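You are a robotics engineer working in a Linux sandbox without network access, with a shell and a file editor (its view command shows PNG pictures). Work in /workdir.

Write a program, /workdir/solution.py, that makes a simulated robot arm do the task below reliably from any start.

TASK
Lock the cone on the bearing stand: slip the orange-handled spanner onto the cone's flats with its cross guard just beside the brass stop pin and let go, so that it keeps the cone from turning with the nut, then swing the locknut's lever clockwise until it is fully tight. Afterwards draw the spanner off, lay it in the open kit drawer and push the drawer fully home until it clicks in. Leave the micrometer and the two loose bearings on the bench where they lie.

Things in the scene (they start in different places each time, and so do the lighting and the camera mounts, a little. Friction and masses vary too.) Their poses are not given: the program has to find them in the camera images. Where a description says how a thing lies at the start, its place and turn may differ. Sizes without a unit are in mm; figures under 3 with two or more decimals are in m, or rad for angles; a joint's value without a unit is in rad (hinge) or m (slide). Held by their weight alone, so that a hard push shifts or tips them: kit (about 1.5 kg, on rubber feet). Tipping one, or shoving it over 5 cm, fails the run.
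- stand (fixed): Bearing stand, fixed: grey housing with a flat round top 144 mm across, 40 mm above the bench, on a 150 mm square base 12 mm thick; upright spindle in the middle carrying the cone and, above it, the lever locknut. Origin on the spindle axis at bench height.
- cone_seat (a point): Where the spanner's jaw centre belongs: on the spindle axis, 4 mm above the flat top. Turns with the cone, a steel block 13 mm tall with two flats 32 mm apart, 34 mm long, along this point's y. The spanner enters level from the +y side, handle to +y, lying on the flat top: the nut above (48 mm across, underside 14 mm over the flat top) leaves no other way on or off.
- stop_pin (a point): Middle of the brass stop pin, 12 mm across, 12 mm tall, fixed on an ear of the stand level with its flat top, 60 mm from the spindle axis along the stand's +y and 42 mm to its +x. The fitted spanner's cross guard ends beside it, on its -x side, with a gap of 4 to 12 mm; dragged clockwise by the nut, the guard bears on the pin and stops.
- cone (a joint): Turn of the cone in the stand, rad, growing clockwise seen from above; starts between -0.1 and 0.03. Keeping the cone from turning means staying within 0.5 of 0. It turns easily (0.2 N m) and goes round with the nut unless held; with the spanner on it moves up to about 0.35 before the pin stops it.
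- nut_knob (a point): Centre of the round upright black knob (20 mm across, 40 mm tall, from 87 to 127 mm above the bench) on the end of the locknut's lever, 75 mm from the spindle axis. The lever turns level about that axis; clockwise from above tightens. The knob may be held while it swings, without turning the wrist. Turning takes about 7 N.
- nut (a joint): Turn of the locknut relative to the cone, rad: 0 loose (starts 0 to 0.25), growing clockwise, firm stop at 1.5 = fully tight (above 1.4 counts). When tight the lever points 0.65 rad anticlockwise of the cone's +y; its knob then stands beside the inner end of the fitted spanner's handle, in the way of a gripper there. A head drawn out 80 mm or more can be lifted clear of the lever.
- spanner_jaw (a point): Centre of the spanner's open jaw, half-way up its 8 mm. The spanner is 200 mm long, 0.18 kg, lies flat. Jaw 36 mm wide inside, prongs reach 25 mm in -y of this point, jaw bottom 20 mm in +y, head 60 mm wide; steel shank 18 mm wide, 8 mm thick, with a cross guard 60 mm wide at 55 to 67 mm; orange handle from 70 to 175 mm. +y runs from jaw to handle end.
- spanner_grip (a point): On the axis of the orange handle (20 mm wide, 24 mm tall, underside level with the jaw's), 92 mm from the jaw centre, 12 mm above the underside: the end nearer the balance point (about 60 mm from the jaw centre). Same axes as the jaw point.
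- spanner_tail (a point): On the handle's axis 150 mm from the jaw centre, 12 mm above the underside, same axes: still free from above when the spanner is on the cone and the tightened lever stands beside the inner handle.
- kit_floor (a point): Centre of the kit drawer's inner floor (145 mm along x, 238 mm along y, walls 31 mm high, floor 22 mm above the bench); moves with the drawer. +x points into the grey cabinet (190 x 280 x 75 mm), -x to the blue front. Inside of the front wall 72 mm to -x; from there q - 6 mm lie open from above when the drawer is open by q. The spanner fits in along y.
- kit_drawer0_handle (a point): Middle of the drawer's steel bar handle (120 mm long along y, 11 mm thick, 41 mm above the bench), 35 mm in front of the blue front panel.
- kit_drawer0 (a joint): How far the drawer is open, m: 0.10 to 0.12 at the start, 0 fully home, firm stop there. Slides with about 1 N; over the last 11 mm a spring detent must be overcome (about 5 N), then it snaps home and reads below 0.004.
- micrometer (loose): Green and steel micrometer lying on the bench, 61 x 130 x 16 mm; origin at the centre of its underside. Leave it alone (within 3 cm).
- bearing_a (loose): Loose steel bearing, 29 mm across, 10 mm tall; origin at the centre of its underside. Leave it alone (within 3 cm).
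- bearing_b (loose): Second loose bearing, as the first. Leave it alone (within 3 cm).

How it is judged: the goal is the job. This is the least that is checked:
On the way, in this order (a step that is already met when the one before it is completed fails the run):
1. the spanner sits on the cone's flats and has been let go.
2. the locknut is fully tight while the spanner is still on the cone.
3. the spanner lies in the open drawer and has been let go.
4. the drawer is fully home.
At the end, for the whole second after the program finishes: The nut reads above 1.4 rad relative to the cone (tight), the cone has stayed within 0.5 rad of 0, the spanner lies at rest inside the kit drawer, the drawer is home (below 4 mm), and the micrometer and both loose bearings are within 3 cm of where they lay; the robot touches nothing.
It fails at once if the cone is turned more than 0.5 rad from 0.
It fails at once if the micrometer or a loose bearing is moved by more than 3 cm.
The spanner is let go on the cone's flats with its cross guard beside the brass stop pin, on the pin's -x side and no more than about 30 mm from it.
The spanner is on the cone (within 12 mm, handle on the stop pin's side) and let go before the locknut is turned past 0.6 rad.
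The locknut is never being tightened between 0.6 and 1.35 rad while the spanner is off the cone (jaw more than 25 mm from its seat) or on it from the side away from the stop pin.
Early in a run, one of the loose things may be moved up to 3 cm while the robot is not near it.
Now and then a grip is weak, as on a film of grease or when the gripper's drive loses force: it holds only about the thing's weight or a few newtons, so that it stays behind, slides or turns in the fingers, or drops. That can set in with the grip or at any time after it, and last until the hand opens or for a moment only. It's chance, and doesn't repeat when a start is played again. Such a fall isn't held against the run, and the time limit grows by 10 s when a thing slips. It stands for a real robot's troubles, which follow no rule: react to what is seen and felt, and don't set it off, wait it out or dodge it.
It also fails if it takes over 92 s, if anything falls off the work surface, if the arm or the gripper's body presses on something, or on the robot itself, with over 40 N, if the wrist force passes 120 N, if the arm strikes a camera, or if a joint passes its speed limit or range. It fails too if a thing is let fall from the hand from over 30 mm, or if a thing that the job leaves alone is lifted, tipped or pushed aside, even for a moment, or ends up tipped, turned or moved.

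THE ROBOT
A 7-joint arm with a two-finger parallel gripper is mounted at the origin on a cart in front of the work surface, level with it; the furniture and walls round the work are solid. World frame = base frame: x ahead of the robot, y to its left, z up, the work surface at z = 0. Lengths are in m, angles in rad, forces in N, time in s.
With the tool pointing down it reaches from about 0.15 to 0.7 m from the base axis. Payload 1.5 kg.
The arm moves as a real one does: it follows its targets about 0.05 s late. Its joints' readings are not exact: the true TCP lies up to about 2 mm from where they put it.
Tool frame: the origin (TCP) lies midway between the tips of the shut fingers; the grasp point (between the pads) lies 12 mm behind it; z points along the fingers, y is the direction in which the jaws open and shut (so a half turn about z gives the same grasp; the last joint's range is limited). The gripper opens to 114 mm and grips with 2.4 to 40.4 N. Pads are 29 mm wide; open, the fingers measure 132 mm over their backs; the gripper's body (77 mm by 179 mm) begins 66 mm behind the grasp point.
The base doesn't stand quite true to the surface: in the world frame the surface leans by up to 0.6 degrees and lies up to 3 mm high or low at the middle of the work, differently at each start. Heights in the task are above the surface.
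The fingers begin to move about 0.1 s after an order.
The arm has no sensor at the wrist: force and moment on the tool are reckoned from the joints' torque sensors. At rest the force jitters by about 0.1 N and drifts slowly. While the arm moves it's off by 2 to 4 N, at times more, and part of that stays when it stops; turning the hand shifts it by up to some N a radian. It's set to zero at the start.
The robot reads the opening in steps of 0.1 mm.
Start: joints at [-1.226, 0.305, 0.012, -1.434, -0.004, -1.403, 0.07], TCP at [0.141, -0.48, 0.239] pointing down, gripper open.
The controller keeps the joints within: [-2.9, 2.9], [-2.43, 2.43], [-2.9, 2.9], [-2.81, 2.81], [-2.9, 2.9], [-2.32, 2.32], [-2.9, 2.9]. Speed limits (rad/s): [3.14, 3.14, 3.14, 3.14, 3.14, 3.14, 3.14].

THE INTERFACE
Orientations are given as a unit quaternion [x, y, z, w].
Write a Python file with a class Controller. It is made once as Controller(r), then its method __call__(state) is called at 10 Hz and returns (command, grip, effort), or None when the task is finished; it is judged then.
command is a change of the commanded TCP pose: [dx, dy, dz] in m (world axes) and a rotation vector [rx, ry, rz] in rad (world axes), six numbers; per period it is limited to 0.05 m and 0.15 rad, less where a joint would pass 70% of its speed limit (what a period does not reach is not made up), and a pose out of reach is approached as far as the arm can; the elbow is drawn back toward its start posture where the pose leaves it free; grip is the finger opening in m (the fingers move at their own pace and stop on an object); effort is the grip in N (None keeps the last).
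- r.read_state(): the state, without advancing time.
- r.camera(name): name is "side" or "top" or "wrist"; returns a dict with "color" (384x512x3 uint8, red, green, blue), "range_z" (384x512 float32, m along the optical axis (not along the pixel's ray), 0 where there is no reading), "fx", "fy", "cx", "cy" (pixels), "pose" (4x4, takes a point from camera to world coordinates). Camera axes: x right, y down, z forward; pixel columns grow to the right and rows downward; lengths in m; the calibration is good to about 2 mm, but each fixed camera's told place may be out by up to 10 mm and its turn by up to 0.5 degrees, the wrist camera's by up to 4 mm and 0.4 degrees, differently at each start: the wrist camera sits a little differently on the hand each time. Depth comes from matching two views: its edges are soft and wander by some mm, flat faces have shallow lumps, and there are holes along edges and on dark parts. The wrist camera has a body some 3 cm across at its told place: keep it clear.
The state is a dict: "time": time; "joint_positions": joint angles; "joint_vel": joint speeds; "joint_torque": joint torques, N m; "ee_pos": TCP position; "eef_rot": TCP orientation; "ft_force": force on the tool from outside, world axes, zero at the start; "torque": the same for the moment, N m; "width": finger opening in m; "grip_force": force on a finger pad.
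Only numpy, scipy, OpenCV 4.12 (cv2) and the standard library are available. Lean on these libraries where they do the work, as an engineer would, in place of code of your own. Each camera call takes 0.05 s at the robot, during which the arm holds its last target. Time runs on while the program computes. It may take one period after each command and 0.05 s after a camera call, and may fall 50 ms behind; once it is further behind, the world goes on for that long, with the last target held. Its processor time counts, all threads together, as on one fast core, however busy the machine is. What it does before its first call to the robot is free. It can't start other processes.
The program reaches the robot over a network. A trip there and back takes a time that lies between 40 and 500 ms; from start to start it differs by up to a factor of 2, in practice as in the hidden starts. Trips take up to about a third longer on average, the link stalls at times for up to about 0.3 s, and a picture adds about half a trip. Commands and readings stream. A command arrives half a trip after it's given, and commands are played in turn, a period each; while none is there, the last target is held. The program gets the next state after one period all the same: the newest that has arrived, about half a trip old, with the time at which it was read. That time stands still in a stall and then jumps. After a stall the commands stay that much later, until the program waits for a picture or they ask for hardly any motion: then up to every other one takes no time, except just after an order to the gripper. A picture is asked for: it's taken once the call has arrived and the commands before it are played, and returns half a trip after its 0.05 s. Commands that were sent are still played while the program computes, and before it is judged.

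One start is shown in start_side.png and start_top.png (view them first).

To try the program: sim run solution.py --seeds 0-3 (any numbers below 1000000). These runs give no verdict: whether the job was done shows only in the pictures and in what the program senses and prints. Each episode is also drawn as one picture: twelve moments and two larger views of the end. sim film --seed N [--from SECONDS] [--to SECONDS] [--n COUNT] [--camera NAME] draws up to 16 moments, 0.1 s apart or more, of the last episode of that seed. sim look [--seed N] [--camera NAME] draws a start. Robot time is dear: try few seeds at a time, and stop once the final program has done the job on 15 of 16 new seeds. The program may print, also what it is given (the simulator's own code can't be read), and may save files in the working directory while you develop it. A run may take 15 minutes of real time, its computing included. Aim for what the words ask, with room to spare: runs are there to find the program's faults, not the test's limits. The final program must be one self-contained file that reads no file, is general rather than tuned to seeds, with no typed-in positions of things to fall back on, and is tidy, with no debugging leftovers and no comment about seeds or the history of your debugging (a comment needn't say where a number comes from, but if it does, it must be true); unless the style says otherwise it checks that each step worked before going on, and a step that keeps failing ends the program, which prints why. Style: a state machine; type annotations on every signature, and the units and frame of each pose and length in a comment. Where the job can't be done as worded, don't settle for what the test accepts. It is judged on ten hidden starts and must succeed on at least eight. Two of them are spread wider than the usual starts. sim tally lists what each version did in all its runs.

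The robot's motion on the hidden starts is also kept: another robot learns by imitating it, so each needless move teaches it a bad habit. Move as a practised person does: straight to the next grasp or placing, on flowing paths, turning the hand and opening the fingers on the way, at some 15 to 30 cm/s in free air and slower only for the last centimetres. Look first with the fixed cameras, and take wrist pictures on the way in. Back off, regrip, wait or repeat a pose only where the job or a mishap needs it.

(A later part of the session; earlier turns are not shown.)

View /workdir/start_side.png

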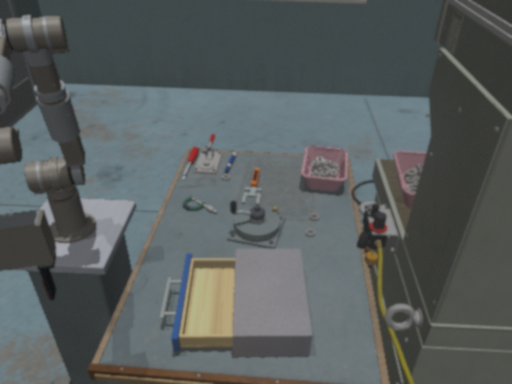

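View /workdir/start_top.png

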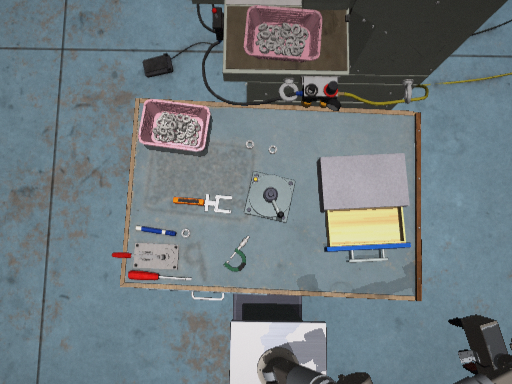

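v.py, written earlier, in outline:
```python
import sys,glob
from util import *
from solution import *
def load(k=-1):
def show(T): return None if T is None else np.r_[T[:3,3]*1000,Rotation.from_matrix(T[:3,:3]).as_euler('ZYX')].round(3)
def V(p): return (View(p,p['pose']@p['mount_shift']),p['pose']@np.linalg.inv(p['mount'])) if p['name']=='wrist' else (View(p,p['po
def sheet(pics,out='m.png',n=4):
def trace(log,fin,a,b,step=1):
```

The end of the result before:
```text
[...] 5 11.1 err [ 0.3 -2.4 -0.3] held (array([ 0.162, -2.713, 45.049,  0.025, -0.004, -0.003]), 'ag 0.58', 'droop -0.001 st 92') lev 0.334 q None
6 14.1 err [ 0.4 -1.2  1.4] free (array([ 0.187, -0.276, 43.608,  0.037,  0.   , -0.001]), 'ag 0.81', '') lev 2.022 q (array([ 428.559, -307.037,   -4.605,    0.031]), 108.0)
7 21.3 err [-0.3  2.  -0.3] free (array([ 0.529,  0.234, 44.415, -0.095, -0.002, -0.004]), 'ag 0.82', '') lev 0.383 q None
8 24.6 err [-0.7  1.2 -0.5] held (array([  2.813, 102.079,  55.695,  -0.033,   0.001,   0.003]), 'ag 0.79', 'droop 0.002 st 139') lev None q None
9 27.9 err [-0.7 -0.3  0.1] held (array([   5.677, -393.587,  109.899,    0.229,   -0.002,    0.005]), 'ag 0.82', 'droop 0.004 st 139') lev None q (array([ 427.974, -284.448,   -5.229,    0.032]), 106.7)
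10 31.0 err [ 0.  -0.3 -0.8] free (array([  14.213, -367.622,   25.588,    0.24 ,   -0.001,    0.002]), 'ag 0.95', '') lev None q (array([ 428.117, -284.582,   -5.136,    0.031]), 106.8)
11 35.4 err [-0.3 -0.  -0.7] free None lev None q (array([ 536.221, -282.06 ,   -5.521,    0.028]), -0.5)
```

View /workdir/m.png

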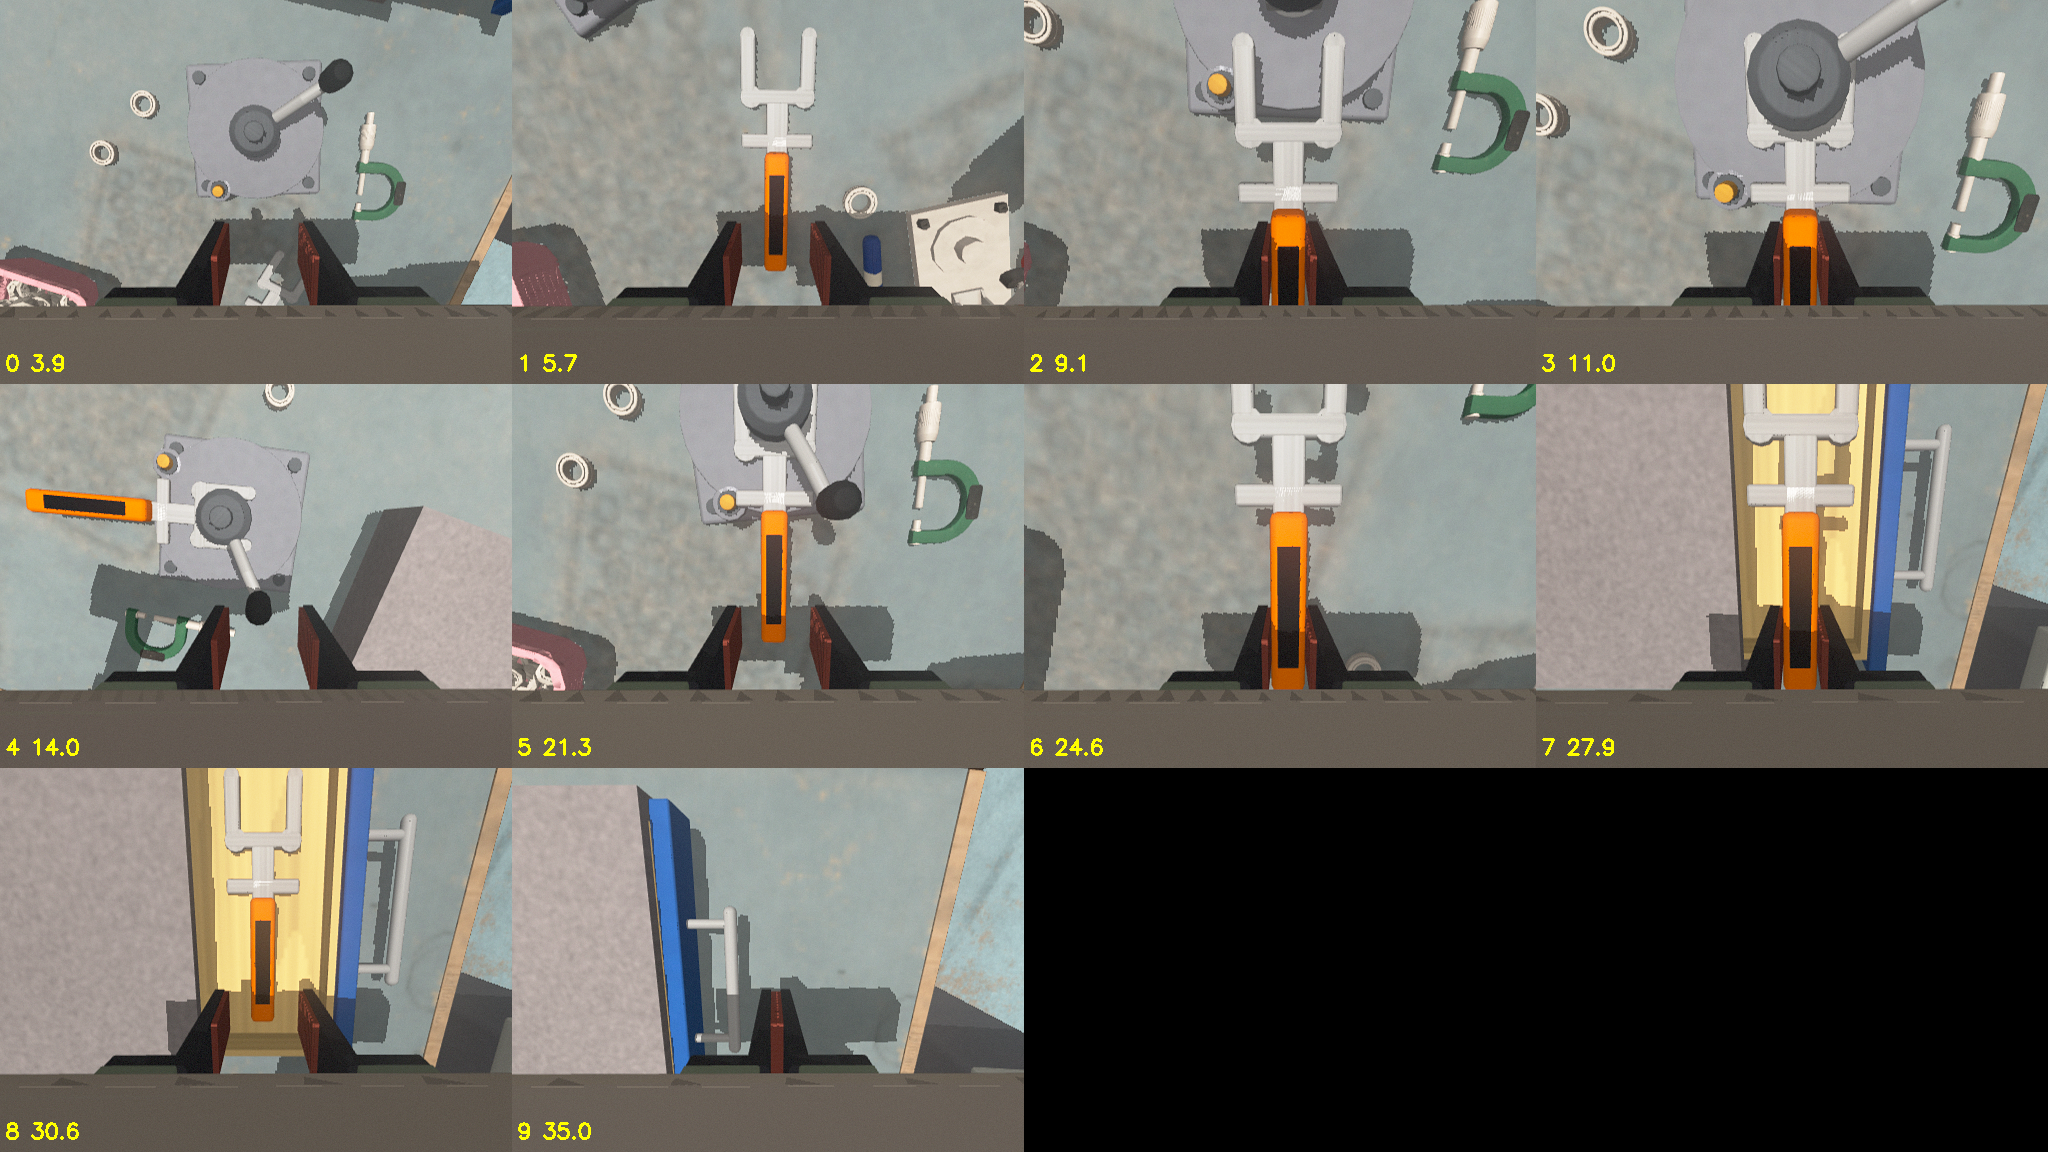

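```bash
cd /workdir; python -c "
from v import *
for k in (-3,-2,-1):
    log,pics,fin=load(k)
    print([ (round(l[0]['time'],2),l[0]['ee_pos']) for l in log[:4]], pics[1]['st']['time'],pics[1]['st']['ee_pos'], log[0][0]['joint_positions'])
    print(Rotation.from_quat(log[0][0]['eef_rot']).as_euler('ZYX'), show(fin['mount']), show(fin['mount']@fin['mount_shift']))
    for p in pics[2:]: print('   ',(Rotation.from_quat(p['st']['eef_rot'])*Rotation.from_matrix(p['target'][:3,:3]).inv()).as_rotvec(),np.abs(p['st']['joint_vel']).max().round(3))
log,pics,fin=load(-2); trace(log,fin,5.5,11.5)
"
```

```text
[(0.0, array([ 0.1444, -0.4768,  0.2365])), (0.27, array([ 0.1444, -0.4768,  0.2365])), (0.41, array([ 0.1433, -0.4774,  0.2377])), (0.52, array([ 0.1439, -0.4755,  0.2379]))] 0.2083 [ 0.1444 -0.4768  0.2365] [-1.2243  0.3049  0.0145 -1.4387  0.0012 -1.4027  0.0685]
[-1.2791  0.0051 -3.1364] [  66.426   -4.589 -165.355    1.569   -0.001   -0.238] [  68.187   -5.858 -160.989    1.569   -0.001   -0.238]
    [-0.0042  0.0056 -0.0069] 0.016
    [ 0.0005 -0.0006  0.0018] 0.017
    [ 0.0012  0.0019 -0.0012] 0.015
    [-0.0007 -0.0008 -0.0066] 0.137
    [-0.0009  0.0017  0.0019] 0.017
    [ 0.0012 -0.0052  0.0001] 0.049
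    [0.0024 0.0048 0.007 ] 0.013
    [-0.0012  0.0038 -0.0007] 0.011
    [-0.0001  0.0007  0.0005] 0.004
    [ 0.0005  0.0004 -0.0003] 0.004
[(0.0, array([ 0.1433, -0.4779,  0.2365])), (0.38, array([ 0.1427, -0.4781,  0.2365])), (0.5, array([ 0.1435, -0.4782,  0.2376])), (0.59, array([ 0.1449, -0.4762,  0.2378]))] 0.275 [ 0.1429 -0.478   0.2365] [-1.2272  0.3049  0.0146 -1.4387  0.0013 -1.4005  0.0693]
[-1.2828  0.0029 -3.1361] [  66.424   -4.681 -165.336    1.569   -0.001   -0.238] [  67.74    -1.917 -161.149    1.569   -0.001   -0.238]
    [-0.0059  0.0039 -0.0076] 0.013
    [0.     0.0023 0.0088] 0.042
    [0.0042 0.0007 0.0086] 0.066
    [ 0.0012  0.     -0.0029] 0.006
    [-0.0001  0.0005 -0.004 ] 0.019
    [0.0005 0.0008 0.003 ] 0.013
    [ 0.0013 -0.0017  0.0016] 0.006
    [ 0.0017 -0.0008 -0.0014] 0.01
    [0.0007 0.0002 0.0005] 0.002
    [ 0.0011 -0.     -0.0007] 0.008
[(0.0, array([ 0.1452, -0.4793,  0.2382])), (0.48, array([ 0.1453, -0.4792,  0.2383])), (0.58, array([ 0.1443, -0.479 ,  0.2386])), (0.68, array([ 0.1451, -0.4781,  0.2398]))] 0.3833 [ 0.1455 -0.4792  0.2383] [-1.2245  0.3049  0.0146 -1.4339  0.0011 -1.4004  0.068 ]
[-1.2788 -0.002  -3.136 ] [  66.43    -4.55  -165.363    1.569   -0.001   -0.238] [  68.855   -5.055 -162.248    1.569   -0.001   -0.238]
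    [ 0.0025  0.0044 -0.0073] 0.011
    [ 0.0007 -0.0003  0.0015] 0.013
    [0.0007 0.0016 0.0005] 0.008
    [-0.      0.0007 -0.0039] 0.017
    [-0.0009 -0.0024  0.0016] 0.026
    [ 0.0012 -0.0011  0.0035] 0.016
    [ 0.0011  0.0006 -0.    ] 0.006
    [ 0.0009  0.0008 -0.0021] 0.016
    [0.0001 0.0008 0.0001] 0.001
    [0.0005 0.0009 0.0005] 0.005
5.53 [ 15.2 268.2  82. ] [ 14.9 272.5  82.4] F [ 0.   1.1 -0. ] w 44.0/44 g 0.0 cpu 0.05
5.86 [ 14.5 267.1  79.7] [ 15.8 270.3  82.4] F [-1.7 -0.4  0.3] w 44.0/44 g 0.0 
5.96 [ 12.6 264.5  74. ] [ 16.7 269.5  82.4] F [-2.3  1.2  0.1] w 44.0/44 g 0.0 
6.04 [  9.2 259.8  64.2] [ 18.2 269.1  82. ] F [-0.3  0.3  0.6] w 44.0/44 g 0.0 
6.16 [  4.8 253.6  51.1] [ 17.3 267.   76.2] F [-1.5  1.3  0.3] w 44.0/44 g 0.0 
6.26 [  0.8 248.1  36.9] [ 12.3 263.   66.1] F [-1.   2.   0.3] w 44.0/44 g 0.0 
6.35 [ -0.5 246.   23.5] [  6.9 257.8  54.2] F [-1.9  0.5 -0.2] w 44.0/44 g 0.0 
6.46 [ -0.5 245.9  13.8] [  2.  251.1  39. ] F [-0.  -0.1 -1.2] w 44.0/44 g 0.0 
6.55 [ -0.5 245.9   8.1] [  0.5 247.4  26.5] F [0.5 2.  0.1] w 44.0/44 g 0.0 
6.66 [ -0.4 245.9   5.5] [  0.8 244.8  14.9] F [-1.3  1.3  0.3] w 44.0/44 g 0.0 
6.74 [ -0.4 245.9   4.9] [  0.7 244.7   9.5] F [-1.1 -0.3  0.6] w 44.0/44 g 0.0 
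6.85 [ -0.4 245.9   4.9] [  0.7 246.    5.9] F [-0.4  1.7 -0.3] w 44.0/0 g 0.0 
6.96 [ -0.4 245.9   4.9] [  0.6 247.5   5. ] F [0.8 0.3 1.1] w 44.0/0 g 0.0 
7.05 [ -0.4 245.9   4.9] [  0.1 248.9   4.9] F [ 0.6 -0.9 -0.6] w 43.1/0 g 0.0 
7.16 [ -0.4 245.9   4.9] [ -0.  248.9   4.8] F [-1.6  0.4 -0.5] w 33.6/0 g 0.0 
7.24 [ -0.4 245.9   4.9] [ -0.1 248.1   4.7] F [-1.5  0.2 -0.1] w 24.4/0 g 0.0 
7.35 [ -0.4 245.9   5.5] [  0.1 247.8   4.7] F [-1.5  0.6  1.6] w 19.9/0 g 39.9 
7.45 [ -0.5 245.9   8.2] [  0.1 247.8   4.7] F [-1.6  1.1  2.2] w 19.9/0 g 39.9 
7.56 [ -0.5 245.9  14.2] [  0.1 247.7   4.8] F [-1.6  1.2  1.7] w 19.9/0 g 39.9 
7.65 [ -0.6 245.6  23.4] [ -0.4 247.2   4.9] F [-0.6 -0.4 -1.6] w 19.9/0 g 39.9 
7.76 [ -0.9 242.1  33.3] [ -1.8 246.5   8.2] F [ 0.   0.6 -0.8] w 19.9/0 g 39.9 
7.86 [ -1.2 235.1  40.5] [ -1.4 246.5  17.9] F [-1.  -0.8 -2.1] w 19.9/0 g 39.9 
7.93 [ -1.6 226.   49. ] [ -0.3 245.4  26.8] F [ 0.1  0.2 -1.5] w 19.9/0 g 39.9 
8.05 [ -2.2 214.2  56.5] [  0.  238.6  38. ] F [-1.8  1.7 -2.2] w 19.9/0 g 39.9 
8.16 [ -2.8 200.2  60.3] [  0.3 229.1  47.4] F [ 0.7  0.4 -2.6] w 19.9/0 g 39.9 
8.26 [ -3.4 186.1  60.6] [  1.5 218.2  56.3] F [-1.5 -0.7 -1.5] w 19.9/0 g 39.9 
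8.36 [ -3.9 173.6  60.9] [  1.5 204.4  61.3] F [-1.   0.3 -0.9] w 19.9/0 g 39.9 
8.45 [ -4.2 163.9  61. ] [ -0.2 190.6  62.1] F [ 0.5  1.3 -1.8] w 19.9/0 g 39.9 
8.56 [ -4.5 157.4  61.1] [ -2.  175.   61.9] F [ 0.   1.5 -1.6] w 19.9/0 g 39.9 
8.64 [ -4.7 153.8  61.2] [ -2.  163.6  62.2] F [-0.3 -0.9 -2.8] w 19.9/0 g 39.9 
8.76 [ -4.7 152.3  61.2] [ -2.6 153.5  62.3] F [ 0.3  1.2 -2.5] w 19.9/0 g 39.9 
8.85 [ -4.7 152.   61.2] [ -2.7 150.4  62.4] F [ 0.4  1.  -0.3] w 19.9/0 g 39.9 
8.96 [ -4.3 153.1  60.8] [ -2.7 151.8  62. ] F [-0.3  1.7 -2.6] w 19.9/0 g 39.9 
9.21 [ -4.5 152.5  58.6] [ -3.7 154.7  61.2] F [ 0.6  0.5 -0.2] w 19.9/0 g 39.9 
9.30 [ -4.7 151.4  54.5] [ -3.5 153.4  61.3] F [ 0.7  2.6 -1.8] w 19.9/0 g 39.9 
9.41 [ -5.1 149.   49. ] [ -3.3 152.7  60.7] F [ 0.3  1.4 -2.1] w 19.9/0 g 39.9 
9.51 [ -5.  142.9  47.4] [ -3.  152.4  58.6] F [1.  1.3 0.3] w 19.9/0 g 39.9 
9.61 [ -4.8 137.3  47.4] [ -3.6 150.5  52.9] F [ 0.6  0.6 -0.2] w 19.9/0 g 39.9 
9.72 [ -4.6 132.5  47.4] [ -4.4 146.   48.8] F [-0.2  2.6 -1. ] w 19.9/0 g 39.9 
9.81 [ -4.5 128.4  47.4] [ -4.3 139.4  47.9] F [ 0.   1.2 -1.1] w 19.9/0 g 39.9 
9.91 [ -4.3 124.3  47.4] [ -4.7 133.2  47.3] F [-0.5  1.6 -1.5] w 19.9/0 g 39.9 
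10.02 [ -4.1 119.8  47.4] [ -5.2 127.2  46.6] F [ 0.6  1.5 -1.3] w 19.9/0 g 39.9 
10.12 [ -4.  114.7  47.3] [ -5.6 123.1  46.2] F [ 0.5  1.6 -1.3] w 19.9/0 g 39.9 
10.20 [ -3.8 109.2  47.2] [ -5.  120.6  46.3] F [ 2.1  1.  -2.4] w 19.9/0 g 39.9 
10.32 [ -3.6 103.7  47. ] [ -4.  117.2  46.6] F [ 0.4  1.5 -1.3] w 19.9/0 g 39.9 
10.41 [-3.4 98.9 46.9] [ -3.4 112.7  46.7] F [ 0.7  0.6 -1.3] w 19.9/0 g 39.9 
10.52 [-3.3 95.6 46.4] [ -3.2 105.3  46.7] F [ 1.   1.6 -1.8] w 19.9/0 g 39.9 
10.62 [-3.2 93.9 46. ] [-2.9 99.3 46.7] F [ 1.1  0.5 -1.8] w 19.9/0 g 39.9 
10.72 [-3.2 93.5 45.9] [-3.  93.9 46.3] F [ 0.9  0.2 -1. ] w 19.9/0 g 39.9 
10.82 [-3.2 93.5 45.9] [-3.2 92.  45.9] F [ 1.4  0.8 -1.2] w 19.9/44 g 39.9 
11.07 [-3.2 93.5 45.9] [-2.8 92.8 45.7] F [ 2.1  1.3 -2. ] w 19.9/44 g 39.9 
11.18 [-3.2 93.5 45.9] [-2.6 93.  46.1] F [1.2 0.8 0.6] w 21.7/44 g 0.0 
11.28 [-3.2 93.5 46.3] [-1.9 93.4 46.5] F [-0.2 -0.5 -0.7] w 31.2/44 g 0.0 
11.38 [-3.2 93.5 48.3] [-2.2 93.8 46.3] F [ 1.5  0.1 -0.5] w 41.3/44 g 0.0 
11.47 [-3.3 93.5 52.9] [-2.2 94.2 46.3] F [ 1.2 -0.4  0.3] w 43.7/44 g 0.0
```

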